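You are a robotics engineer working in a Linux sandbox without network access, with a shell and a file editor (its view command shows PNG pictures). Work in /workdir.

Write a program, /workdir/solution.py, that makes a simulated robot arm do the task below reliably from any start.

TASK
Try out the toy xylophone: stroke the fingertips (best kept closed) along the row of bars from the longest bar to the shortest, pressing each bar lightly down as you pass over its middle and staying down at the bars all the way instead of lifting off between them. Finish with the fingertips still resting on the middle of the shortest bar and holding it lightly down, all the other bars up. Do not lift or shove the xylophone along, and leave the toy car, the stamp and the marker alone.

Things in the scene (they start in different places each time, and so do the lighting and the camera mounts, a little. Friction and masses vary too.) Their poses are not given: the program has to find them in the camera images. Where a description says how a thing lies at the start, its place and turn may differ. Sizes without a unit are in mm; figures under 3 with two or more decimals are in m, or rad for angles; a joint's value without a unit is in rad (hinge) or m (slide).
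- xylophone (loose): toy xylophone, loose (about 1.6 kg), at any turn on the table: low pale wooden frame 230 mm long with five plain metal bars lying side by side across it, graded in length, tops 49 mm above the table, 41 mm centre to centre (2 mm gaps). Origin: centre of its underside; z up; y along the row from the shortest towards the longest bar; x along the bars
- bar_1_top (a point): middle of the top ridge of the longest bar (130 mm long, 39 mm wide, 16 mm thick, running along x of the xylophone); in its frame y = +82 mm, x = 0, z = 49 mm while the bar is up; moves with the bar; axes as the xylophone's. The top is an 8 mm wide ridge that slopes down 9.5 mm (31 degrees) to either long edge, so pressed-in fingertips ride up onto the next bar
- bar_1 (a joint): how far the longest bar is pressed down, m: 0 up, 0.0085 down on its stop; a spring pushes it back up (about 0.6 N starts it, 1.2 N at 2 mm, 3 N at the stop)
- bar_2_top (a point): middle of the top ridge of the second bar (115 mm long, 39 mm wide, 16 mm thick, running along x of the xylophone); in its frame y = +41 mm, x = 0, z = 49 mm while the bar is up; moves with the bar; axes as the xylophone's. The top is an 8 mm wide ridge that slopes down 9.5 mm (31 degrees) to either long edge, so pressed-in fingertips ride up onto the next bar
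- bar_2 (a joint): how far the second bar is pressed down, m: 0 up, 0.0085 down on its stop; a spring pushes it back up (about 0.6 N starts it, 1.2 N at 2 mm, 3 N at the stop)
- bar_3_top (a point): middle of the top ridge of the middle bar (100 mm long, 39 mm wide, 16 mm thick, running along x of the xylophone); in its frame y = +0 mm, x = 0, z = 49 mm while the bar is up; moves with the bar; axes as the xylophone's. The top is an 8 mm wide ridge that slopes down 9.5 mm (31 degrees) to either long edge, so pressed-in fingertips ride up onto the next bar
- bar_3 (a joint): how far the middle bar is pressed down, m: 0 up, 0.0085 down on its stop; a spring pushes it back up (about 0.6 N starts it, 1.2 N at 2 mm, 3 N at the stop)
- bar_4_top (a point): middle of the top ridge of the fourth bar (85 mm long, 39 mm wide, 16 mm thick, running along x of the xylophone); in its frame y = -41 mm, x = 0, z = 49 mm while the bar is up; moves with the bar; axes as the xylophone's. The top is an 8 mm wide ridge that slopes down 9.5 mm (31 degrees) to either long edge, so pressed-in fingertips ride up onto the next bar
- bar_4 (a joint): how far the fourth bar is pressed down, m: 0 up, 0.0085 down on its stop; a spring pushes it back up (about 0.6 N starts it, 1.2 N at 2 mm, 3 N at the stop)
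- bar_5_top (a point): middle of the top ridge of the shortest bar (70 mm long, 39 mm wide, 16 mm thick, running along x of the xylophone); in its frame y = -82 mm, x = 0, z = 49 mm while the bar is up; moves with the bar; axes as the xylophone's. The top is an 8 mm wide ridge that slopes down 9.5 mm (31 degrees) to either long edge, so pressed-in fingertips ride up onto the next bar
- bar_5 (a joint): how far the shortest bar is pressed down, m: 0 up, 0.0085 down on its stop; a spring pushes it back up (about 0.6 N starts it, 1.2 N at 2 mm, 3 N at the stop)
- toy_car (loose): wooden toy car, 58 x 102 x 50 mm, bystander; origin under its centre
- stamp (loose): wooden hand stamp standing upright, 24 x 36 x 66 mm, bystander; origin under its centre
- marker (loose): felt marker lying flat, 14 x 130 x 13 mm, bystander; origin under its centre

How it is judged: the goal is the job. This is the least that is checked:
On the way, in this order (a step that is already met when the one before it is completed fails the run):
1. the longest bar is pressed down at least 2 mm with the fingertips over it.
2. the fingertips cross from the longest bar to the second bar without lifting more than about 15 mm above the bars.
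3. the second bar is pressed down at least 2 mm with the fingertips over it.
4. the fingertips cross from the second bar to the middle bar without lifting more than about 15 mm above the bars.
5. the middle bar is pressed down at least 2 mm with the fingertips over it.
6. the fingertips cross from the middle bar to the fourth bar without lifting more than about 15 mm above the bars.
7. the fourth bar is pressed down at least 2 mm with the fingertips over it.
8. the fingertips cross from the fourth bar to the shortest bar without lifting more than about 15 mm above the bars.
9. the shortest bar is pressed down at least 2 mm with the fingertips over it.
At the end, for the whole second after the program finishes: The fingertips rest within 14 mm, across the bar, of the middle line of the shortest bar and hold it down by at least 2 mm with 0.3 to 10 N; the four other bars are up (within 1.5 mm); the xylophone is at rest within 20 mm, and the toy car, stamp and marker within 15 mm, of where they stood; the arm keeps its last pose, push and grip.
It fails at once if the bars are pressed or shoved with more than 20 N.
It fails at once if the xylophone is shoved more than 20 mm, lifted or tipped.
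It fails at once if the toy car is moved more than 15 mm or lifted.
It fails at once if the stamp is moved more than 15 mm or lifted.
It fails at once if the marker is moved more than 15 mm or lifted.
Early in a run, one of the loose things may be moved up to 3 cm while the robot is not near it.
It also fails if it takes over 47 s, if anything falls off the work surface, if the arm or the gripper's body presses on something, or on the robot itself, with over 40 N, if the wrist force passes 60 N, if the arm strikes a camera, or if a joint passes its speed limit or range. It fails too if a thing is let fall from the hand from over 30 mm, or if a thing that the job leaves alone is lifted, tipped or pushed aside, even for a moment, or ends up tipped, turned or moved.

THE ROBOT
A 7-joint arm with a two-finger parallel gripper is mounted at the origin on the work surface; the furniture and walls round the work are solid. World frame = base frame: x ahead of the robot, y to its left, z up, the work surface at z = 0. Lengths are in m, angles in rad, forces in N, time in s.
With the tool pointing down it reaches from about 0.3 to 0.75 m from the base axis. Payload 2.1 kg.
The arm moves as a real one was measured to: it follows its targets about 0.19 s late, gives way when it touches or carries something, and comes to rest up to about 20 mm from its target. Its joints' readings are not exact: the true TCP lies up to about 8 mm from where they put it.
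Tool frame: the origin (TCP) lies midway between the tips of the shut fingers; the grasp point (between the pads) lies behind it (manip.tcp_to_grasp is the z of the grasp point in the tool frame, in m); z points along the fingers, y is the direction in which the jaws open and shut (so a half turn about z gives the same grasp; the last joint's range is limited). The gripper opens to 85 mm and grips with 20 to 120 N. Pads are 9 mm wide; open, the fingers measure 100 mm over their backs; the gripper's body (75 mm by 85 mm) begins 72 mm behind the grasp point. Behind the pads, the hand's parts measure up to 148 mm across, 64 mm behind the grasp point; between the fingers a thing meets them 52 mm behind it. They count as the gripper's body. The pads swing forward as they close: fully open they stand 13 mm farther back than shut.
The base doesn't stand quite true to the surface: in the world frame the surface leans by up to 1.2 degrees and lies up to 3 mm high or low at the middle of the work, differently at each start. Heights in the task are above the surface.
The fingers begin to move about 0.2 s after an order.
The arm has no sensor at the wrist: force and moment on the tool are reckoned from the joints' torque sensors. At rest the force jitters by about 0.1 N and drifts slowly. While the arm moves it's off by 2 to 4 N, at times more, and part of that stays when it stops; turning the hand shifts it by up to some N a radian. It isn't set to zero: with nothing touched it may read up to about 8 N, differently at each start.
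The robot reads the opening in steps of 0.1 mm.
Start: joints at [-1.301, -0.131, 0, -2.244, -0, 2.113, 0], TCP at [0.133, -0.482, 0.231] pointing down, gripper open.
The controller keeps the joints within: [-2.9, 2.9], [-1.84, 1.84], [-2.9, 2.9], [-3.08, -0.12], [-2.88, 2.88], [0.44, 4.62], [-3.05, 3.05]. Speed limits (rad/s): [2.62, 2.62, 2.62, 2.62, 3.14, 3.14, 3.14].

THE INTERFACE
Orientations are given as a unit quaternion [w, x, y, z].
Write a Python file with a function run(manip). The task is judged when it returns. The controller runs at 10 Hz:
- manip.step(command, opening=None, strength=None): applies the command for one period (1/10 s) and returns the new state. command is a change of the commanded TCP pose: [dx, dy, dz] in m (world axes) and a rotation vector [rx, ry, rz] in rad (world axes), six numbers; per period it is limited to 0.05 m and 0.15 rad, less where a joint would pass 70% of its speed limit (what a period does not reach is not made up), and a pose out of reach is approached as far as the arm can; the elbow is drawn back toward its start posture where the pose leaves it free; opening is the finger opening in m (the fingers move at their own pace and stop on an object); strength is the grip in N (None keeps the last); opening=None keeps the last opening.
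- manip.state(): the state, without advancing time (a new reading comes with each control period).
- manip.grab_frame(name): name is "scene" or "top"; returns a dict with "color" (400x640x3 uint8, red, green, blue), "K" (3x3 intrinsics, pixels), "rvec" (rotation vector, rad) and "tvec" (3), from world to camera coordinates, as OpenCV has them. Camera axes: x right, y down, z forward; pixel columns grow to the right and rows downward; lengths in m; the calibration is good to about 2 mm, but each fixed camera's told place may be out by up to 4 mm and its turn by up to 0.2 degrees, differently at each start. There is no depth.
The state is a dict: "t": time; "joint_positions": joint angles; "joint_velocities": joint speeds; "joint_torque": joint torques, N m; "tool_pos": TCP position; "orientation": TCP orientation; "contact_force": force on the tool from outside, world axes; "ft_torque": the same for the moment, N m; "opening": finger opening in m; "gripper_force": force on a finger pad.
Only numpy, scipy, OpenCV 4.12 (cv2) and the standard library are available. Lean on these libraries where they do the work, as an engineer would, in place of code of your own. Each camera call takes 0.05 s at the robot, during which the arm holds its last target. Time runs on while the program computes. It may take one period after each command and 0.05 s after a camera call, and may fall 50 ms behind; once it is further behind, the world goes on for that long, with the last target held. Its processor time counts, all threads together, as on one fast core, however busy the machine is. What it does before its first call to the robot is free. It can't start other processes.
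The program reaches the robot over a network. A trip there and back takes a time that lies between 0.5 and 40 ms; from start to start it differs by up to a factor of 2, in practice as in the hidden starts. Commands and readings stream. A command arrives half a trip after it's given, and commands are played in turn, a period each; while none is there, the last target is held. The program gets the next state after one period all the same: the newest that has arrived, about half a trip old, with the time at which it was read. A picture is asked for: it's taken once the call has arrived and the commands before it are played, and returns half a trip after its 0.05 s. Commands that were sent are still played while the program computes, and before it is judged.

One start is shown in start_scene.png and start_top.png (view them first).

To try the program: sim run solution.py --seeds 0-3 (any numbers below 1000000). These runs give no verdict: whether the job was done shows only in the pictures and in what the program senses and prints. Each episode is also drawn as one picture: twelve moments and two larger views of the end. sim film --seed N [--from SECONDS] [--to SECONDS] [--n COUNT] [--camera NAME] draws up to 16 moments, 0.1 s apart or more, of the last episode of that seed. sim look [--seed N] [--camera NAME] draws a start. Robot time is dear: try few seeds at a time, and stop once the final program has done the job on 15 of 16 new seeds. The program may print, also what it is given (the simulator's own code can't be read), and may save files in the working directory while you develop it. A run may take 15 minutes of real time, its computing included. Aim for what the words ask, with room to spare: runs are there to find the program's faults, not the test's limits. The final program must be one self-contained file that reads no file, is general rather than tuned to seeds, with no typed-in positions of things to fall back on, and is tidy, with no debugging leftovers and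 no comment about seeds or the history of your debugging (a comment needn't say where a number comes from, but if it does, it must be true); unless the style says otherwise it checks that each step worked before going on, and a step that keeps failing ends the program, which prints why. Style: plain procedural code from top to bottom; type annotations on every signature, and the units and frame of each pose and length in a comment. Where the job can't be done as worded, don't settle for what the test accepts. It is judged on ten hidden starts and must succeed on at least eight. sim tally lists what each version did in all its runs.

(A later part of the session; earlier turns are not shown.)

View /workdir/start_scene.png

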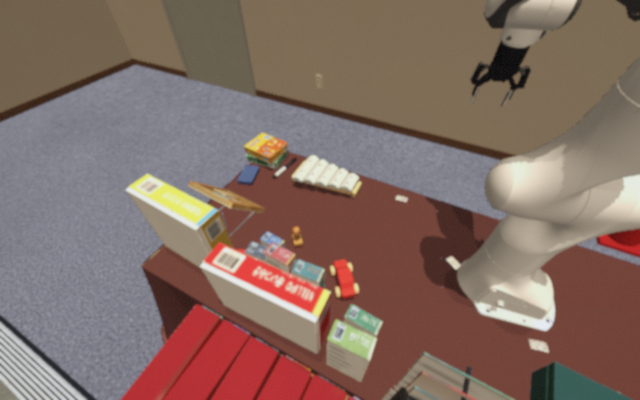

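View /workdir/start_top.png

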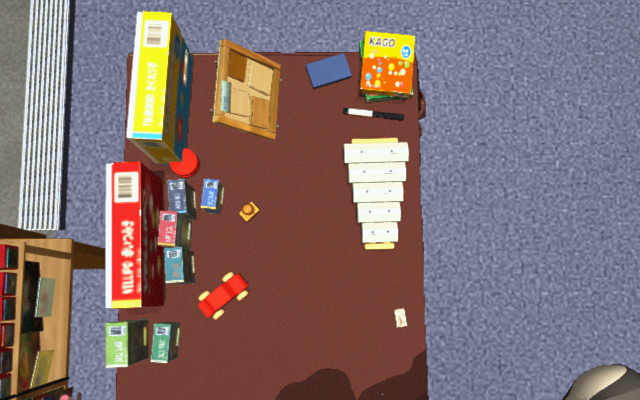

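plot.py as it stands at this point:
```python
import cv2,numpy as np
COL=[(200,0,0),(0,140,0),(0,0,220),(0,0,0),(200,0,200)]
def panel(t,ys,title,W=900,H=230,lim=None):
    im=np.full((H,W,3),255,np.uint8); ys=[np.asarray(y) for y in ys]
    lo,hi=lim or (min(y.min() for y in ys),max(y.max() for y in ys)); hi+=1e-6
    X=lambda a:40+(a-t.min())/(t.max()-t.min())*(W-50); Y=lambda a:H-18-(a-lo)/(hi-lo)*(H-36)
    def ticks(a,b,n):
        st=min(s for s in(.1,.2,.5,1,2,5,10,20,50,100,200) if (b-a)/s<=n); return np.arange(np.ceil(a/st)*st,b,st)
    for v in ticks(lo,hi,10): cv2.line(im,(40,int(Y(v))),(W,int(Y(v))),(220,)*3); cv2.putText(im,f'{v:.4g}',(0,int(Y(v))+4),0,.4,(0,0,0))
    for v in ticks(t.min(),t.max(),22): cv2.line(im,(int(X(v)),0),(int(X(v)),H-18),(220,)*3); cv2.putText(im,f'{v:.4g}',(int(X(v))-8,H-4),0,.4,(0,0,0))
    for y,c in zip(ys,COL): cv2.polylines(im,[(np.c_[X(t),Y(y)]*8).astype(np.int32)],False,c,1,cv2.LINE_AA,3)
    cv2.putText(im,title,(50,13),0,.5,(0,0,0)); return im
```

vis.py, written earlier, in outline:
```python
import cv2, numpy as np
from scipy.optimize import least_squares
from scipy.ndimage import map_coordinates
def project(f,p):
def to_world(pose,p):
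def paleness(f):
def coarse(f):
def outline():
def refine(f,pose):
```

```bash
cd /workdir; cat > kin.py <<'E'
import numpy as np
from scipy.spatial.transform import Rotation as Rot
A=[0,0,0,.0825,-.0825,0,.088];D=[.333,0,.316,0,.384,0,0];AL=np.array([0,-1,1,1,-1,1,1])*np.pi/2
def fk(q,L=.107):
    T=np.eye(4);Z=[];O=[]
    for a,d,al,t in zip(A,D,AL,q):
        ca,sa,c,s=np.cos(al),np.sin(al),np.cos(t),np.sin(t)
        T=T@np.array([[c,-s,0,a],[s*ca,c*ca,-sa,-d*sa],[s*sa,c*sa,ca,d*ca],[0,0,0,1]]);Z.append(T[:3,2]);O.append(T[:3,3])
    p=T[:3,3]+L*T[:3,2];Z=np.array(Z)
    return p,T[:3,:3],np.vstack([np.cross(Z,p-np.array(O)).T,Z.T])
E
cat > b.py <<'E'
import pickle,glob
from kin import *;from plot import *;from vis import to_world
np.set_printoptions(precision=2,suppress=True,linewidth=200)
cols=[]
for p in sorted(glob.glob('data/e_*')):
    pose,log,fr=pickle.load(open(p,'rb'))
    s=log[60][3];P,R,J=fk(s['joint_positions']);print(R.T@(s['tool_pos']-P)*1e3,(Rot.from_matrix(R).inv()*Rot.from_quat(s['orientation'],scalar_first=True)).as_rotvec(),s['joint_positions'],s['opening'])
    loc=lambda a:to_world([0,0,-pose[2]],np.array(a)-[*pose[:2],0])*1e3
    for l in log[115:235]:
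        s=l[3]
        if l[0]=='ease':continue
        print(l[0],round(s['t'],2),loc(l[1]),loc(s['tool_pos']),to_world([0,0,-pose[2]],s['contact_force']),s['joint_velocities']*100)
    t=np.array([l[3]['t'] for l in log[45:]]);q=np.array([l[3]['joint_positions'] for l in log[45:]]);v=np.array([l[3]['joint_velocities'] for l in log[45:]])
    cols.append(np.vstack([panel(t,[v[:,i]*100],f'v{i+1}',H=150,lim=(-8,8)) for i in range(7)]))
cv2.imwrite('m.png',np.hstack(cols))
E
python3 b.py
```

View /workdir/m.png

```text
[  0.    -0.   191.43] [0. 0. 0.] [-0.36  0.01  0.11 -2.48  0.03  2.48 -0.98] 0.0
touch 12.11 [-2.2  79.48 50.22] [-0.05 81.99 54.86] [-0.42  3.49 -1.15] [ 0.49  2.45 -0.62 -0.2  -0.05  2.64  0.05]
touch 12.21 [-2.19 79.48 49.22] [-0.04 81.98 53.87] [-0.01  3.85 -2.12] [ 0.52  2.52 -0.51 -0.22 -0.12  2.61  0.13]
touch 12.31 [-2.19 79.48 48.22] [-0.04 81.99 52.87] [ 1.42  3.91 -1.54] [ 0.51  2.55 -0.56 -0.14 -0.18  2.56  0.14]
touch 12.41 [-2.18 79.48 47.22] [-0.04 81.99 51.87] [ 1.32  4.84 -1.75] [ 0.54  2.49 -0.54 -0.08 -0.1   2.7   0.14]
touch 12.51 [-2.17 79.49 46.22] [-0.05 81.97 50.99] [-0.03  2.94 -0.78] [ 0.46  1.89 -0.49 -0.08  0.05  2.02  0.07]
touch 12.61 [-2.16 79.49 45.22] [-0.05 81.97 50.29] [ 0.15  3.08 -0.67] [ 0.51  1.59 -0.52 -0.12 -0.1   1.94  0.01]
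touch 12.71 [-2.15 79.5  44.22] [-0.04 81.96 49.66] [ 0.31  3.26 -0.44] [ 0.44  1.58 -0.52 -0.26 -0.05  2.    0.22]
touch 12.81 [-2.14 79.51 43.22] [-0.04 81.95 49.  ] [ 0.66  2.15 -0.48] [ 0.5   1.52 -0.35 -0.29 -0.03  2.15  0.07]
touch 12.91 [-2.13 79.52 42.22] [-0.04 81.95 48.31] [-0.09  3.99  0.25] [ 0.41  1.64 -0.34 -0.3  -0.07  2.12  0.09]
touch 13.01 [-2.12 79.53 41.22] [-0.03 81.94 47.59] [-0.81  3.62  0.8 ] [ 0.5   1.8  -0.44 -0.32  0.05  2.23  0.05]
touch 13.11 [-2.12 79.54 40.22] [-0.03 81.93 46.86] [-0.02  3.61  0.78] [ 0.39  1.83 -0.41 -0.11 -0.05  2.18  0.1 ]
touch 13.21 [-2.11 79.56 39.22] [-0.03 81.92 46.15] [-0.15  4.4   0.84] [ 0.42  1.77 -0.43 -0.36 -0.07  2.2   0.08]
touch 13.31 [-2.11 79.57 38.22] [-0.02 81.92 45.43] [-0.05  5.85  0.5 ] [ 0.34  1.76 -0.39 -0.18 -0.05  2.16  0.05]
touch 13.41 [-2.1  79.59 37.22] [-0.02 81.91 44.72] [1.86 6.09 1.33] [ 0.4   1.72 -0.42 -0.28  0.01  2.17  0.11]
touch 13.51 [-2.1  79.61 36.22] [-0.02 81.9  44.01] [2.4  5.59 1.66] [ 0.36  1.66 -0.24 -0.25  0.    2.19 -0.02]
touch 13.61 [-2.09 79.62 35.22] [-0.01 81.89 43.29] [1.13 5.12 1.76] [ 0.33  1.77 -0.35 -0.18 -0.04  2.07  0.05]
touch 13.71 [-2.09 79.65 34.22] [-0.05 81.88 42.91] [1.26 6.3  3.73] [ 0.39  0.07 -0.3   0.03  0.08  0.05  0.12]
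touch 13.81 [-2.08 79.67 33.22] [-0.04 81.88 42.91] [1.39 5.85 3.76] [ 0.38 -0.04 -0.33 -0.02 -0.04  0.07  0.04]
touch 13.91 [-2.07 79.69 32.22] [-0.04 81.88 42.87] [1.76 5.78 4.48] [ 0.3  -0.03 -0.29 -0.29 -0.03  0.75  0.08]
touch 14.01 [-2.07 79.72 31.22] [-0.05 81.88 42.81] [2.39 6.04 5.36] [ 0.36  0.01 -0.34 -0.29 -0.05  0.73  0.07]
hold 14.11 [-2.07 79.72 31.22] [-0.06 81.87 42.75] [2.84 6.23 6.3 ] [ 0.37 -0.11 -0.31 -0.37 -0.02  0.77  0.04]
hold 14.21 [-2.07 79.72 31.22] [-0.06 81.87 42.73] [2.87 6.3  6.78] [ 0.29 -0.03 -0.36  0.04  0.03 -0.06 -0.06]
hold 14.31 [-2.07 79.72 31.22] [-0.06 81.87 42.73] [2.89 6.33 6.67] [ 0.23 -0.02 -0.26 -0.03  0.07 -0.    0.06]
hold 14.41 [-2.07 79.72 31.22] [-0.06 81.87 42.73] [2.97 6.37 6.74] [ 0.26 -0.02 -0.23 -0.08  0.05 -0.06 -0.  ]
hold 14.51 [-2.07 79.72 31.22] [-0.06 81.87 42.73] [2.93 6.29 6.8 ] [ 0.27 -0.03 -0.23 -0.06 -0.01  0.01 -0.02]
hold 14.61 [-2.07 79.72 31.22] [-0.06 81.87 42.73] [2.78 6.47 6.71] [ 0.18 -0.06 -0.22 -0.05  0.03 -0.05  0.07]
hold 14.71 [-2.07 79.72 31.22] [-0.06 81.87 42.73] [2.78 6.39 6.61] [ 0.24 -0.06 -0.2   0.07  0.04 -0.04 -0.04]
hold 14.81 [-2.07 79.72 31.22] [-0.06 81.87 42.73] [2.78 6.27 6.67] [ 0.29 -0.05 -0.19 -0.05 -0.01 -0.03 -0.01]
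stroke 17.08 [-1.67 78.86 43.57] [-0.2  81.79 42.98] [3.23 6.34 3.5 ] [ 0.01 -0.05  0.03 -0.04 -0.05 -0.01  0.05]
stroke 17.36 [-1.64 77.41 44.12] [-0.18 81.74 43.  ] [2.89 7.08 2.78] [ 0.12 -0.05 -0.06  0.02  0.01 -0.02 -0.06]
stroke 17.46 [-1.6  75.67 44.67] [-0.16 81.7  43.02] [2.35 7.95 2.41] [ 0.22 -0.1  -0.09 -0.04 -0.2   0.02  0.57]
stroke 17.56 [-1.57 73.65 45.21] [-0.14 81.65 43.03] [1.71 8.89 1.39] [ 0.42 -0.06 -0.19 -0.06 -1.09 -0.07  1.54]
stroke 17.66 [-1.54 71.33 45.75] [-0.09 81.58 43.05] [1.24 9.4  0.48] [ 0.64 -0.13 -0.13  0.06 -1.53 -0.23  2.32]
stroke 17.76 [-1.52 68.73 46.28] [-0.05 80.98 43.25] [1.74 7.86 0.02] [ 2.13 -0.06  0.03  1.42 -0.71 -0.11  3.07]
stroke 17.86 [-1.51 65.95 46.78] [-0.21 78.91 44.04] [ 1.07  5.53 -1.93] [ 5.57 -0.06 -0.01  3.58  0.53  0.94  4.78]
stroke 17.96 [-1.47 63.29 47.12] [-0.35 74.75 45.57] [-0.57  5.78 -1.  ] [ 7.55  0.01 -0.03  4.14 -0.02  0.06  6.58]
stroke 18.06 [-1.4  61.16 47.15] [ 0.18 70.9  46.7 ] [ 0.17  4.38 -2.58] [ 6.46  0.04 -0.03  2.02 -0.01 -0.04  5.96]
stroke 18.16 [-1.44 59.51 46.95] [ 1.09 68.24 47.23] [-0.06  4.68 -4.28] [ 4.67  0.11 -0.01  1.3   0.06 -0.02  4.58]
stroke 18.26 [-1.65 58.08 46.65] [ 1.61 66.37 47.62] [-0.22  6.89 -3.54] [ 3.    0.47 -0.06  1.57 -0.06  0.02  3.2 ]
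stroke 18.36 [-1.98 56.74 46.27] [ 1.65 64.93 47.83] [-1.37  6.93 -3.55] [ 1.91  1.61 -0.04  2.24  0.01 -0.01  2.24]
stroke 18.46 [-2.31 55.38 45.85] [ 1.4  63.71 47.75] [-1.41  5.93 -1.99] [ 1.52  2.68 -0.06  2.97 -0.03 -0.02  1.8 ]
stroke 18.56 [-2.59 53.97 45.45] [ 1.06 62.55 47.43] [-0.    6.78 -1.59] [ 1.2   3.11 -0.05  2.8   0.06  0.4   1.61]
stroke 18.66 [-2.8  52.49 45.11] [ 0.89 62.09 46.8 ] [ 1.01  6.66 -2.45] [ 0.16  2.73  0.02  1.59 -0.59 -0.24  1.15]
stroke 18.76 [-2.98 50.81 44.89] [ 0.87 62.01 46.05] [ 1.45  7.64 -2.2 ] [ 0.26  2.39  0.03  1.45 -0.81 -0.16  1.37]
stroke 18.86 [-3.15 48.84 44.83] [ 0.83 61.87 45.43] [ 0.58  7.91 -1.55] [ 0.44  2.1   0.02  1.3  -1.27 -0.16  1.88]
stroke 18.96 [-3.32 46.61 44.89] [ 0.74 61.55 45.  ] [-1.37  8.08 -1.49] [ 0.85  2.02  0.    2.37 -1.33 -1.36  2.34]
stroke 19.06 [-3.47 44.14 45.03] [ 0.52 60.74 44.92] [-1.35  8.36 -1.62] [ 1.63  1.97 -0.07  3.61 -0.98 -2.15  2.81]
stroke 19.16 [-3.57 41.53 45.19] [ 0.22 59.46 45.14] [ 0.71  8.76 -1.29] [ 2.16  2.13  0.05  4.53 -1.21 -3.14  3.29]
stroke 19.26 [-3.61 38.88 45.31] [-0.07 57.96 45.46] [ 0.95  9.03 -1.51] [ 2.39  2.24  0.03  4.94 -1.31 -3.59  3.69]
stroke 19.36 [-3.6  36.23 45.36] [-0.31 56.39 45.79] [ 0.73 12.68 -3.01] [ 2.54  2.3   0.02  4.89 -1.31 -3.79  3.9 ]
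stroke 19.46 [-3.54 33.6  45.35] [-0.41 55.6  45.88] [ 0.39 11.48 -1.35] [-0.02  2.2   0.15  3.88 -3.26 -4.99  4.14]
stroke 19.56 [-3.45 30.83 45.32] [-0.42 55.52 45.63] [ 0.11 10.81 -0.41] [ 0.5   2.44 -0.02  3.43 -2.57 -4.37  3.29]
stroke 19.66 [-3.37 27.78 45.34] [-0.42 55.43 45.26] [ 1.37 12.35  0.46] [ 0.55  2.61 -0.05  3.55 -2.79 -4.35  3.67]
stroke 19.76 [-3.29 24.44 45.44] [-0.42 55.32 44.88] [ 0.14 14.16  0.48] [ 0.62  2.74 -0.08  3.93 -3.16 -4.83  3.9 ]
stroke 19.86 [-3.21 20.83 45.6 ] [-0.42 55.2  44.55] [-0.05 15.98  0.25] [ 0.81  2.81 -0.02  4.33 -3.53 -5.56  4.32]
stroke 19.96 [-3.12 16.95 45.84] [-1.42 49.83 45.82] [ 0.93  7.76 -0.91] [15.24  5.57  0.33 16.31  0.45 -0.73 10.75]
stroke 20.23 [-2.84 13.84 45.82] [-0.22 24.35 48.91] [-0.48  5.95 -3.6 ] [ 4.62  6.89  0.66  5.54 -0.02 -0.04  4.06]
stroke 20.33 [-2.79 15.53 45.18] [-0.02 22.98 47.43] [-0.74  5.19 -2.26] [ 0.43  5.28  0.04  3.73  0.03 -0.04  1.36]
stroke 20.43 [-2.79 17.2  44.84] [-0.24 22.75 46.35] [-1.59  5.25 -2.09] [-0.    2.31  0.02  0.65  0.03  0.15 -0.04]
stroke 20.53 [-2.74 18.61 44.72] [-0.11 22.85 45.89] [-2.04  4.03 -1.95] [-0.06 -0.08 -0.09  0.01  0.01 -0.01 -0.02]
stroke 20.63 [-2.72 19.71 44.69] [-0.12 22.85 45.9 ] [-1.9   4.   -2.12] [-0.03  0.03  0.04  0.02  0.03  0.08  0.  ]
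stroke 20.73 [-2.69 20.51 44.65] [-0.12 22.86 45.9 ] [-1.61  3.71 -1.89] [ 0.    0.02 -0.03  0.03 -0.03 -0.    0.06]
stroke 20.83 [-2.67 21.   44.62] [-0.19 22.93 45.9 ] [-1.44  3.95 -1.38] [-0.07 -0.01 -0.21  0.02 -0.04 -0.02  0.02]
stroke 20.93 [-2.63 21.19 44.58] [-0.27 23.02 45.9 ] [-0.71  4.22 -2.55] [ 0.01  0.09 -0.25 -0.04  0.    0.03  0.01]
stroke 21.03 [-2.58 21.06 44.55] [-0.43 23.21 45.9 ] [-0.45  3.71 -2.  ] [ 0.04 -0.01 -0.54  0.08 -0.06 -0.04  0.02]
stroke 21.13 [-2.49 20.59 44.52] [-0.59 23.4  45.89] [-0.4   4.21 -1.81] [-0.04 -0.   -0.29  0.05 -0.02  0.05 -0.07]
stroke 21.23 [-2.37 19.79 44.48] [-0.64 23.45 45.9 ] [-0.11  4.1  -1.33] [-0.   -0.01  0.07 -0.06  0.03 -0.02  0.01]
stroke 21.33 [-2.24 18.67 44.45] [-0.65 23.45 45.9 ] [ 0.08  4.03 -1.22] [ 0.04 -0.09 -0.1   0.1  -0.04  0.   -0.12]
stroke 21.43 [-2.12 17.26 44.41] [-0.64 23.46 45.9 ] [ 0.1   4.08 -1.34] [-0.03  0.02  0.02  0.05  0.04 -0.08 -0.  ]
stroke 21.53 [-1.99 15.55 44.38] [-0.64 23.45 45.9 ] [ 0.34  3.94 -1.3 ] [ 0.02  0.03 -0.01 -0.   -0.09  0.04  0.02]
stroke 21.63 [-1.86 13.55 44.35] [-0.6 23.4 45.9] [-0.13  4.39 -1.96] [ 0.38  0.01 -0.09  0.03 -0.04 -0.04  0.02]
stroke 21.73 [-1.74 11.25 44.31] [-0.5  23.23 45.91] [-0.14  4.86 -2.03] [ 0.3   0.26 -0.03  0.34 -0.04 -0.16  0.17]
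stroke 21.83 [-1.64  8.69 44.28] [-0.49 23.   45.8 ] [ 0.07  5.46 -1.15] [ 0.55  1.06 -0.06  0.83 -0.07  0.02  1.1 ]
stroke 21.93 [-1.54  5.88 44.26] [-0.4  22.33 45.54] [-0.09  6.87 -0.25] [ 1.72  1.96  0.01  2.02 -0.1  -0.12  2.2 ]
stroke 22.03 [-1.46  2.91 44.3 ] [-0.29 20.9  45.33] [ 0.87  7.94 -0.76] [ 2.66  2.54 -0.07  3.11 -0.06 -0.05  3.13]
stroke 22.13 [-1.4  -0.08 44.38] [-0.23 19.08 45.2 ] [-0.1   9.33 -2.07] [ 2.71  2.63 -0.13  3.48 -0.1  -0.36  3.36]
stroke 22.23 [-1.35 -3.   44.48] [-0.14 17.44 45.14] [ 0.89 10.14 -1.22] [ 2.3   2.57 -0.01  4.34 -0.03 -3.01  3.17]
stroke 22.33 [-1.33 -5.89 44.6 ] [-0.05 16.04 45.22] [-0.41 10.28 -1.09] [ 2.01  2.53  0.05  4.88 -0.11 -4.63  2.95]
stroke 22.43 [-1.32 -8.8  44.7 ] [ 0.   14.77 45.37] [ 0.19 10.4  -0.6 ] [ 2.14  2.62 -0.17  5.14 -0.36 -4.85  2.91]
stroke 22.53 [ -1.32 -11.76  44.78] [-0.01 14.56 45.3 ] [-0.23 12.3  -0.47] [ 0.46  2.46 -0.14  4.41 -0.13 -6.21  1.67]
stroke 22.63 [ -1.31 -14.97  44.86] [ 0.03 14.45 45.04] [-0.96 14.24 -1.06] [ 1.25  2.73 -0.92  4.38 -0.11 -5.85  1.79]
stroke 22.73 [ -1.32 -18.45  45.  ] [ 0.02 14.34 44.7 ] [-1.43 15.11 -1.5 ] [ 1.95  3.02 -1.41  4.65 -1.73 -6.05  2.94]
stroke 22.83 [ -1.32 -22.22  45.21] [ 0.01 14.22 44.35] [ 0.07 15.36  0.12] [ 2.33  3.22 -1.43  5.19 -2.66 -6.78  3.75]
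stroke 23.11 [ -1.33 -26.25  45.48] [-0.47 -7.19 49.15] [ 0.11  5.97 -2.64] [12.06  6.63  2.18 12.44  0.17 -0.18  9.49]
stroke 23.21 [ -1.23 -26.31  44.8 ] [  1.08 -13.86  49.  ] [ 1.52  4.94 -1.12] [ 6.82  7.74  0.9   8.03  0.05 -0.08  6.21]
stroke 23.31 [ -1.45 -25.32  44.14] [  1.65 -17.01  47.64] [ 0.15  4.37 -2.73] [ 2.31  6.65  0.    5.41 -0.05 -0.01  2.08]
stroke 23.41 [ -1.78 -24.01  43.76] [  1.67 -17.42  46.02] [-0.12  5.37 -1.94] [ 0.22  3.59  0.3   1.16 -0.19  0.23  0.07]
stroke 23.51 [ -2.11 -22.91  43.7 ] [  1.7  -17.39  45.24] [ 0.51  4.83 -0.57] [-0.09  0.76 -0.05  0.4   0.1   0.04  0.12]
stroke 23.61 [ -2.45 -22.12  43.8 ] [  1.7  -17.37  45.18] [-0.19  5.17 -1.02] [-0.02  0.05 -0.16  0.03 -0.03 -0.15 -0.08]
stroke 23.71 [ -2.79 -21.62  43.91] [  1.63 -17.3   45.18] [ 0.05  5.49 -0.8 ] [ 0.03 -0.08 -0.24  0.02  0.03 -0.04  0.  ]
stroke 23.81 [ -3.12 -21.44  44.02] [  1.54 -17.21  45.18] [ 0.26  5.05 -0.9 ] [ 0.01  0.07 -0.22 -0.08  0.02 -0.1  -0.  ]
stroke 23.91 [ -3.43 -21.58  44.13] [  1.35 -17.02  45.18] [ 0.49  4.79 -1.66] [ 0.04 -0.05 -0.68 -0.06  0.01 -0.06  0.02]
stroke 24.01 [ -3.7  -22.05  44.24] [  1.07 -16.73  45.17] [ 0.59  4.8  -2.36] [-0.01  0.03 -0.61  0.07 -0.02  0.02  0.05]
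stroke 24.11 [ -3.91 -22.88  44.35] [  0.86 -16.52  45.18] [ 0.05  4.05 -2.87] [ 0.   -0.01 -0.33  0.07  0.14  0.01  0.01]
stroke 24.21 [ -4.08 -24.05  44.46] [  0.76 -16.53  45.23] [ 0.06  4.04 -2.84] [-0.05  0.06 -0.05  0.17  0.05 -0.09  0.02]
stroke 24.31 [ -4.23 -25.51  44.56] [  0.7  -16.59  45.28] [-0.19  4.67 -2.7 ] [-0.08 -0.04 -0.07  0.13 -0.06  0.04  0.05]
stroke 24.41 [ -4.37 -27.27  44.65] [  0.59 -16.71  45.37] [-0.13  5.37 -2.03] [ 0.06  0.25 -0.06  0.52 -0.13 -0.    0.01]
stroke 24.51 [ -4.49 -29.29  44.72] [  0.34 -16.96  45.4 ] [ 1.2   6.02 -2.04] [-0.1   1.04 -0.05  1.38 -0.04  0.01 -0.04]
stroke 24.61 [ -4.56 -31.57  44.78] [ -0.21 -17.5   45.39] [ 2.01  5.26 -1.54] [-0.03  1.87 -0.02  2.74  0.09 -0.11  0.02]
stroke 24.71 [ -4.52 -34.03  44.85] [ -1.04 -18.36  45.39] [ 2.95  7.42 -1.51] [ 0.14  2.49 -0.01  3.57  0.01 -0.06 -0.05]
[ -0.    -0.   191.43] [ 0. -0.  0.] [-0.4   0.38  0.11 -1.96 -0.07  2.32  1.43] 0.0
touch 12.07 [-9.46 79.89 56.02] [ 0.82 81.82 58.66] [-0.26  3.38  1.27] [ 0.43  1.87 -0.36  0.03  0.17  1.96 -0.13]
touch 12.18 [-9.63 79.92 55.02] [ 0.77 81.82 57.66] [-0.18  2.67  0.25] [ 0.36  1.94 -0.35  0.04  0.2   1.94 -0.22]
touch 12.28 [-9.78 79.96 54.02] [ 0.73 81.83 56.65] [0.72 2.33 1.4 ] [ 0.32  1.85 -0.36  0.11  0.14  1.89 -0.22]
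touch 12.38 [-9.93 79.99 53.02] [ 0.69 81.84 55.65] [1.1  2.91 1.12] [ 0.34  2.   -0.33  0.16  0.15  1.83 -0.17]
touch 12.47 [-10.06  80.03  52.02] [ 0.61 81.85 54.67] [0.77 2.14 2.41] [ 0.33  2.07 -0.32  0.23  0.17  1.77 -0.15]
touch 12.57 [-10.19  80.06  51.02] [ 0.49 81.87 53.69] [1.31 1.39 2.67] [ 0.29  2.12 -0.32  0.37  0.19  1.68 -0.13]
touch 12.68 [-10.28  80.08  50.02] [ 0.36 81.89 52.71] [1.2  0.71 3.  ] [ 0.31  2.11 -0.26  0.41  0.16  1.78 -0.1 ]
touch 12.78 [-10.36  80.1   49.02] [ 0.23 81.92 51.73] [2.06 1.76 1.61] [ 0.3   2.03 -0.35  0.3   0.22  1.69 -0.12]
touch 12.88 [-10.4   80.12  48.02] [ 0.12 81.93 50.74] [0.98 1.69 1.06] [ 0.31  2.12 -0.3   0.24  0.19  1.88 -0.08]
touch 12.97 [-10.42  80.13  47.02] [ 0.02 81.94 49.74] [-0.1   2.11  1.02] [ 0.16  2.04 -0.26  0.28  0.19  1.75 -0.09]
touch 13.07 [-10.43  80.14  46.02] [-0.04 81.95 48.75] [0.54 2.21 1.11] [ 0.16  1.97 -0.32  0.2   0.16  1.83 -0.2 ]
touch 13.18 [-10.42  80.15  45.02] [-0.09 81.97 47.77] [1.24 3.03 1.45] [ 0.24  1.74 -0.31  0.11  0.13  1.67 -0.06]
touch 13.28 [-10.4   80.16  44.02] [-0.1  81.98 47.04] [0.59 1.73 1.95] [ 0.19  1.15 -0.16 -0.07  0.18  1.19  0.  ]
touch 13.38 [-10.38  80.16  43.02] [-0.1  81.99 46.48] [0.18 2.09 2.41] [ 0.12  0.97 -0.17  0.04  0.21  1.02 -0.16]
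touch 13.47 [-10.36  80.17  42.02] [-0.11 81.98 45.93] [0.24 1.33 3.  ] [ 0.13  1.16 -0.23 -0.    0.13  1.12 -0.08]
touch 13.57 [-10.34  80.17  41.02] [-0.1  81.99 45.3 ] [0.51 2.03 2.3 ] [ 0.12  1.32 -0.15 -0.02  0.12  1.19 -0.05]
touch 13.68 [-10.32  80.17  40.02] [-0.1  81.99 44.62] [0.28 1.83 2.47] [ 0.26  1.35 -0.16  0.02  0.09  1.23 -0.02]
touch 13.78 [-10.3   80.18  39.02] [-0.1  81.99 43.92] [0.01 1.13 1.13] [ 0.15  1.34 -0.14 -0.01  0.16  1.25 -0.14]
touch 13.88 [-10.28  80.18  38.02] [-0.1  82.   43.24] [0.64 0.73 1.24] [ 0.13  1.19 -0.26 -0.03  0.07  1.28 -0.12]
touch 13.97 [-10.26  80.18  37.02] [-0.09 82.   42.57] [1.25 1.   1.93] [ 0.17  1.28 -0.14 -0.01  0.15  1.19 -0.01]
touch 14.07 [-10.24  80.18  36.02] [-0.09 82.   41.91] [1.51 0.96 2.73] [ 0.16  1.27 -0.3  -0.01  0.1   1.15 -0.06]
touch 14.18 [-10.23  80.18  35.02] [-0.09 82.   41.25] [1.12 1.21 3.14] [ 0.08  1.27 -0.25 -0.02  0.04  1.26 -0.12]
touch 14.28 [-10.21  80.18  34.02] [-0.08 82.01 40.58] [1.7  1.21 3.45] [ 0.23  1.28 -0.22 -0.01  0.04  1.25 -0.05]
touch 14.38 [-10.19  80.17  33.02] [-0.08 82.01 39.91] [2.44 1.9  3.  ] [ 0.01  1.26 -0.14 -0.04  0.07  1.23 -0.02]
touch 14.47 [-10.18  80.17  32.02] [-0.07 82.01 39.24] [2.52 1.93 2.86] [ 0.15  1.23 -0.15  0.03  0.03  1.26  0.03]
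touch 14.57 [-10.16  80.17  31.02] [-0.11 82.02 39.02] [2.95 1.39 4.65] [ 0.04  0.1  -0.02 -0.04  0.18  0.14 -0.06]
touch 14.68 [-10.14  80.17  30.02] [-0.1  82.02 39.01] [2.89 1.18 4.53] [ 0.18  0.01 -0.23  0.03  0.12  0.11  0.05]
touch 14.78 [-10.12  80.16  29.02] [-0.11 82.02 38.99] [2.97 1.24 4.88] [ 0.17  0.1  -0.04  0.02  0.03  0.16  0.05]
touch 14.88 [-10.1   80.16  28.02] [-0.11 82.02 38.93] [3.16 0.94 5.53] [ 0.16  0.13 -0.03 -0.04  0.05  0.13 -0.03]
touch 14.97 [-10.08  80.16  27.02] [-0.11 82.02 38.88] [3.45 1.05 6.37] [ 0.09  0.08 -0.22  0.06  0.13  0.11 -0.05]
touch 15.07 [-10.05  80.15  26.02] [-0.12 82.03 38.83] [3.6  1.14 6.78] [ 0.15  0.05 -0.1  -0.04  0.01  0.18  0.05]
touch 15.18 [-10.03  80.15  25.02] [-0.12 82.03 38.78] [3.93 1.55 7.63] [ 0.11  0.11 -0.12  0.12  0.1   0.16 -0.1 ]
touch 15.28 [-10.    80.14  24.02] [-0.12 82.03 38.73] [4.37 1.31 7.66] [ 0.06  0.   -0.18 -0.09  0.07  0.19  0.08]
touch 15.38 [-9.98 80.14 23.02] [-0.13 82.03 38.68] [4.28 1.57 8.47] [ 0.09  0.09 -0.13 -0.07  0.1   0.13  0.05]
touch 15.47 [-9.95 80.13 22.02] [-0.13 82.03 38.63] [4.33 1.59 9.07] [ 0.05  0.06 -0.15 -0.07  0.16  0.11 -0.04]
touch 15.57 [-9.93 80.12 21.02] [-0.15 82.02 38.57] [4.61 1.63 9.41] [ 0.03  0.18 -0.08  0.01  0.02  0.02  0.02]
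touch 15.68 [-9.9  80.12 20.02] [-0.15 82.03 38.53] [ 4.93  1.69 10.05] [ 0.04  0.09 -0.05  0.07  0.04  0.14 -0.01]
hold 15.78 [-9.9  80.12 20.02] [-0.16 82.02 38.49] [ 5.3   1.44 10.27] [ 0.09  0.11 -0.06  0.01  0.01  0.12 -0.04]
hold 15.88 [-9.9  80.12 20.02] [-0.15 82.03 38.47] [ 5.5   1.53 10.39] [ 0.04  0.15 -0.01  0.06 -0.01 -0.04 -0.02]
hold 15.97 [-9.9  80.12 20.02] [-0.15 82.02 38.47] [ 5.63  1.5  10.42] [ 0.1   0.03 -0.02 -0.05  0.02  0.07 -0.02]
hold 16.07 [-9.9  80.12 20.02] [-0.15 82.03 38.47] [ 5.65  1.55 10.46] [ 0.08  0.03 -0.14  0.03 -0.04 -0.13 -0.04]
hold 16.18 [-9.9  80.12 20.02] [-0.15 82.03 38.47] [ 5.7   1.74 10.5 ] [ 0.06 -0.01  0.02 -0.02  0.01 -0.1  -0.08]
hold 16.27 [-9.9  80.12 20.02] [-0.15 82.03 38.47] [ 5.7   1.61 10.49] [ 0.03  0.11 -0.07  0.02 -0.   -0.05  0.02]
hold 16.38 [-9.9  80.12 20.02] [-0.15 82.03 38.47] [ 5.71  1.72 10.74] [ 0.05 -0.02 -0.08 -0.03  0.06  0.07 -0.04]
hold 16.48 [-9.9  80.12 20.02] [-0.15 82.03 38.47] [ 5.78  1.69 10.55] [ 0.1   0.06 -0.11 -0.04 -0.02  0.03  0.02]
stroke 18.74 [-9.08 78.53 32.47] [-0.35 81.9  38.64] [4.93 2.   8.29] [ 0.1  -0.04 -0.08  0.02  0.06 -0.1  -0.1 ]
stroke 19.01 [-9.01 77.06 33.04] [-0.79 81.07 38.69] [1.57 4.44 3.44] [ 0.77  0.36  0.   -0.03  0.1   0.92 -0.04]
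stroke 19.11 [-8.85 75.46 33.59] [-1.03 80.64 38.55] [1.39 4.71 2.68] [ 0.87  0.22  0.03 -0.07 -0.02  0.77  0.  ]
stroke 19.21 [-8.65 73.64 34.18] [-1.37 79.88 38.59] [1.48 4.   3.  ] [ 1.77  0.03  0.03 -0.07  0.1   0.79 -0.1 ]
stroke 19.31 [-8.37 71.68 34.75] [-1.81 78.61 38.65] [-0.28  3.29  1.51] [ 2.41 -0.    0.11 -0.04  0.29  0.58 -0.02]
stroke 19.41 [-8.01 69.67 35.32] [-2.23 76.96 38.69] [-0.1   4.56  0.73] [ 2.91 -0.03  0.1  -0.12  0.36  0.27 -0.08]
stroke 19.51 [-7.56 67.7  35.87] [-2.45 75.81 38.69] [0.55 5.97 1.17] [ 2.35  0.03 -3.37  0.03  0.84  0.03 -0.02]
stroke 19.61 [-7.07 65.66 36.43] [-2.46 75.76 38.69] [0.75 6.17 1.33] [ 0.73 -0.06 -0.43 -0.07 -0.11 -0.08 -0.01]
stroke 19.71 [-6.58 63.32 36.98] [-2.47 75.67 38.68] [1.36 7.31 1.33] [ 1.22  0.02 -1.01 -0.04 -0.07  0.01  0.05]
stroke 19.81 [-6.09 60.71 37.54] [-2.49 75.6  38.68] [1.6  8.52 1.27] [ 1.71  0.03 -1.53 -0.06 -0.03 -0.01  0.07]
stroke 19.91 [-5.59 57.82 38.1 ] [-2.5  75.52 38.67] [1.43 9.4  1.23] [ 2.01  0.03 -1.72 -0.07 -0.1  -0.01 -0.07]
stroke 20.01 [-5.09 54.64 38.66] [-2.52 75.43 38.67] [ 1.64 10.4   1.1 ] [ 2.27 -0.01 -2.12  0.01 -0.04  0.05 -0.08]
stroke 20.11 [-4.58 51.19 39.22] [-2.55 75.32 38.66] [ 2.01 11.55  0.84] [ 2.51 -0.02 -2.27  0.   -0.06  0.05 -0.1 ]
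stroke 20.21 [-4.07 47.45 39.78] [-2.57 75.21 38.66] [ 2.45 12.82  1.33] [ 2.82 -0.03 -2.41 -0.11 -0.23 -0.06  0.05]
stroke 20.31 [-3.56 43.44 40.34] [-2.61 75.09 38.66] [ 2.49 14.03  0.4 ] [ 3.15 -0.01 -2.59 -0.02 -0.11  0.08  0.6 ]
stroke 20.41 [-3.04 39.16 40.9 ] [-2.67 74.67 38.64] [ 2.1  13.83  0.7 ] [ 3.23 -0.42 -1.05 -0.69 -0.01  1.09  2.82]
stroke 20.51 [-2.5  34.66 41.47] [-3.05 72.34 38.77] [ 1.27 13.82  0.92] [ 5.58 -1.05 -0.09 -1.8   0.06  1.72  5.63]
stroke 20.61 [-1.89 30.33 42.01] [-3.54 67.91 38.74] [ 0.82 14.36  0.87] [ 8.3  -1.38  0.07 -2.4   0.06  2.16  7.95]
stroke 20.71 [-1.19 26.59 42.56] [-3.9  62.38 38.75] [ 2.14 12.65  1.99] [ 9.42 -1.61  0.06 -2.98 -0.04  1.92  8.74]
stroke 20.81 [-0.4  23.66 43.1 ] [-4.03 56.75 38.76] [-0.37 13.05  0.  ] [ 8.76 -1.96 -0.01 -3.49  0.01  1.71  8.17]
stroke 20.91 [ 0.4  21.55 43.64] [-3.91 51.83 38.77] [ 0.77 11.14 -0.9 ] [ 7.06 -2.16 -0.04 -3.61  0.02  1.82  6.7 ]
stroke 21.01 [ 1.18 20.13 44.18] [-3.6  48.04 38.78] [-1.46 10.85 -0.68] [ 5.09 -1.94 -0.01 -3.41  0.04  1.92  5.01]
stroke 21.11 [ 1.9  19.17 44.72] [-3.23 45.39 38.81] [-1.01 12.53 -1.47] [ 3.48 -1.86 -0.02 -3.3   0.02  1.98  3.48]
stroke 21.21 [ 2.55 18.44 45.25] [-2.88 43.62 38.84] [-3.09 12.   -2.63] [ 2.3  -1.61  0.07 -2.8   0.04  1.91  2.28]
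stroke 21.31 [ 3.13 17.77 45.78] [-2.55 42.39 38.86] [-1.86  9.97 -1.73] [ 1.72 -1.41  0.04 -2.39  0.06  1.66  1.66]
stroke 21.41 [ 3.63 17.04 46.3 ] [-2.23 41.39 38.91] [-1.92 10.71 -1.58] [ 1.5  -1.26 -0.03 -2.05 -0.04  1.23  1.34]
stroke 21.51 [ 4.08 16.22 46.81] [-1.88 40.42 38.98] [-1.31  9.99 -2.19] [ 1.65 -1.36  0.04 -2.02  0.01  0.78  1.35]
stroke 21.61 [ 4.46 15.29 47.31] [-1.49 39.38 39.09] [-2.52 10.34 -1.7 ] [ 1.64 -1.43  0.05 -1.88  0.09  0.18  1.49]
stroke 21.87 [ 4.76 14.28 47.79] [-0.45 36.86 39.59] [-2.08  9.32 -2.28] [ 1.   -0.78  0.07 -1.07 -0.07 -0.    0.71]
stroke 21.97 [ 4.85 13.46 48.16] [-0.33 35.98 39.87] [ 0.93  6.24 -0.53] [ 2.5  -3.35  2.77 -2.34  1.21 -0.02  1.79]
stroke 22.07 [ 4.91 12.53 48.48] [-0.3  30.7  41.59] [-1.62  4.81  0.42] [ 7.71 -6.17  1.88 -4.73  0.11  0.03  6.38]
stroke 22.17 [ 4.97 12.35 48.46] [-0.03 25.93 43.34] [-0.02  5.31 -0.3 ] [ 5.43 -5.11  0.05 -3.64 -0.02  0.02  4.27]
stroke 22.27 [ 4.98 12.83 48.08] [ 0.19 24.   44.69] [-0.76  6.23 -0.06] [ 1.12 -3.13  0.01 -2.12  0.04  0.02  1.02]
stroke 22.37 [ 4.94 13.4  47.44] [ 0.28 23.87 45.33] [-0.74  5.14  0.39] [ 0.04 -0.63  0.04 -0.32 -0.07  0.05 -0.02]
stroke 22.47 [ 4.88 13.69 46.67] [ 0.36 23.86 45.31] [-0.9  4.9  0.3] [-0.03  0.14 -0.06 -0.35  0.22 -0.2  -0.03]
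stroke 22.57 [ 4.81 13.69 45.9 ] [ 0.5  23.85 45.21] [-0.86  4.16  0.8 ] [-0.07  0.07 -0.02 -0.21 -0.11  0.21  0.04]
stroke 22.67 [ 4.71 13.4  45.15] [ 0.66 23.83 45.09] [-0.75  3.79  0.91] [-0.07  0.04  0.08 -0.35 -0.07 -0.1   0.03]
stroke 22.77 [ 4.58 12.8  44.43] [ 0.89 23.75 44.91] [-1.84  3.85  1.  ] [ 0.09 -0.05 -0.02 -0.41  0.01 -0.02  0.04]
stroke 22.87 [ 4.4  11.93 43.74] [ 1.08 23.64 44.77] [-2.15  3.81  1.37] [ 0.09 -0.09  0.03 -0.2  -0.09  0.06 -0.03]
stroke 22.97 [ 4.19 10.78 43.08] [ 1.22 23.51 44.66] [-1.73  3.7   1.58] [ 0.18  0.01 -0.01 -0.24  0.1  -0.41  0.17]
stroke 23.07 [ 3.94  9.36 42.44] [ 1.36 23.32 44.54] [-0.91  3.44  2.26] [ 0.32  0.04 -0.05 -0.34 -0.18  0.08  0.74]
stroke 23.17 [ 3.67  7.68 41.82] [ 1.54 23.01 44.39] [-0.99  4.85  1.78] [ 0.66  0.06  0.02 -0.58 -0.1   0.05  1.1 ]
stroke 23.27 [ 3.36  5.76 41.24] [ 1.77 22.51 44.2 ] [-1.97  5.56  1.49] [ 0.96 -0.08 -0.15 -0.59 -0.05 -0.    1.64]
stroke 23.37 [ 3.01  3.64 40.69] [ 1.99 21.8  43.99] [-0.98  7.27  1.87] [ 1.35 -0.04 -0.11 -0.58  0.05  0.03  1.98]
stroke 23.47 [ 2.61  1.37 40.19] [ 2.07 21.32 43.89] [-1.52  8.22  1.71] [-0.03 -0.04  0.    0.01  0.08 -0.05  1.34]
stroke 23.57 [ 2.2  -1.1  39.71] [ 2.07 21.28 43.89] [-1.12  8.31  1.38] [ 0.15  0.03 -0.12 -0.04 -0.14 -0.02  1.65]
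stroke 23.67 [ 1.78 -3.87 39.22] [ 2.07 21.1  43.88] [-1.33 10.02  1.34] [ 0.17 -0.01 -0.08 -0.07 -0.1   0.1   1.78]
stroke 23.77 [ 1.37 -6.9  38.74] [ 2.07 20.8  43.85] [-0.16  5.94  1.05] [ 2.98 -0.05  0.55 -0.37 -0.18 -0.31  2.43]
stroke 23.87 [  0.96 -10.16  38.26] [ 2.22 14.91 43.43] [1.2  5.32 0.79] [13.57  0.02  0.74 -1.36 -0.42 -0.   10.52]
stroke 23.97 [  0.51 -12.55  37.87] [ 2.21  6.05 43.04] [0.09 3.8  1.6 ] [12.98 -0.03  1.   -0.67 -0.01  0.11 11.16]
stroke 24.07 [  0.07 -13.46  37.56] [ 2.28 -1.7  42.71] [1.05 4.62 0.23] [ 8.85  0.32  2.18 -1.05  0.06 -0.07  8.83]
stroke 24.17 [ -0.39 -13.12  37.31] [ 2.87 -6.86 41.75] [1.2  2.35 2.72] [ 5.06  1.88  0.39 -0.47 -0.01 -0.01  4.71]
stroke 24.27 [ -0.96 -12.04  37.25] [ 3.16 -8.1  40.76] [0.51 3.81 1.94] [-0.21  1.2  -0.28  0.08  0.16  1.33 -0.07]
stroke 24.37 [ -1.59 -11.02  37.4 ] [ 3.16 -8.06 40.48] [0.56 3.17 1.42] [ 0.05 -0.05  0.21  0.04 -0.18 -0.   -0.04]
stroke 24.47 [ -2.23 -10.3   37.59] [ 3.16 -8.05 40.47] [0.97 3.26 1.51] [ 0.03 -0.01 -0.01  0.02  0.02  0.11  0.05]
```

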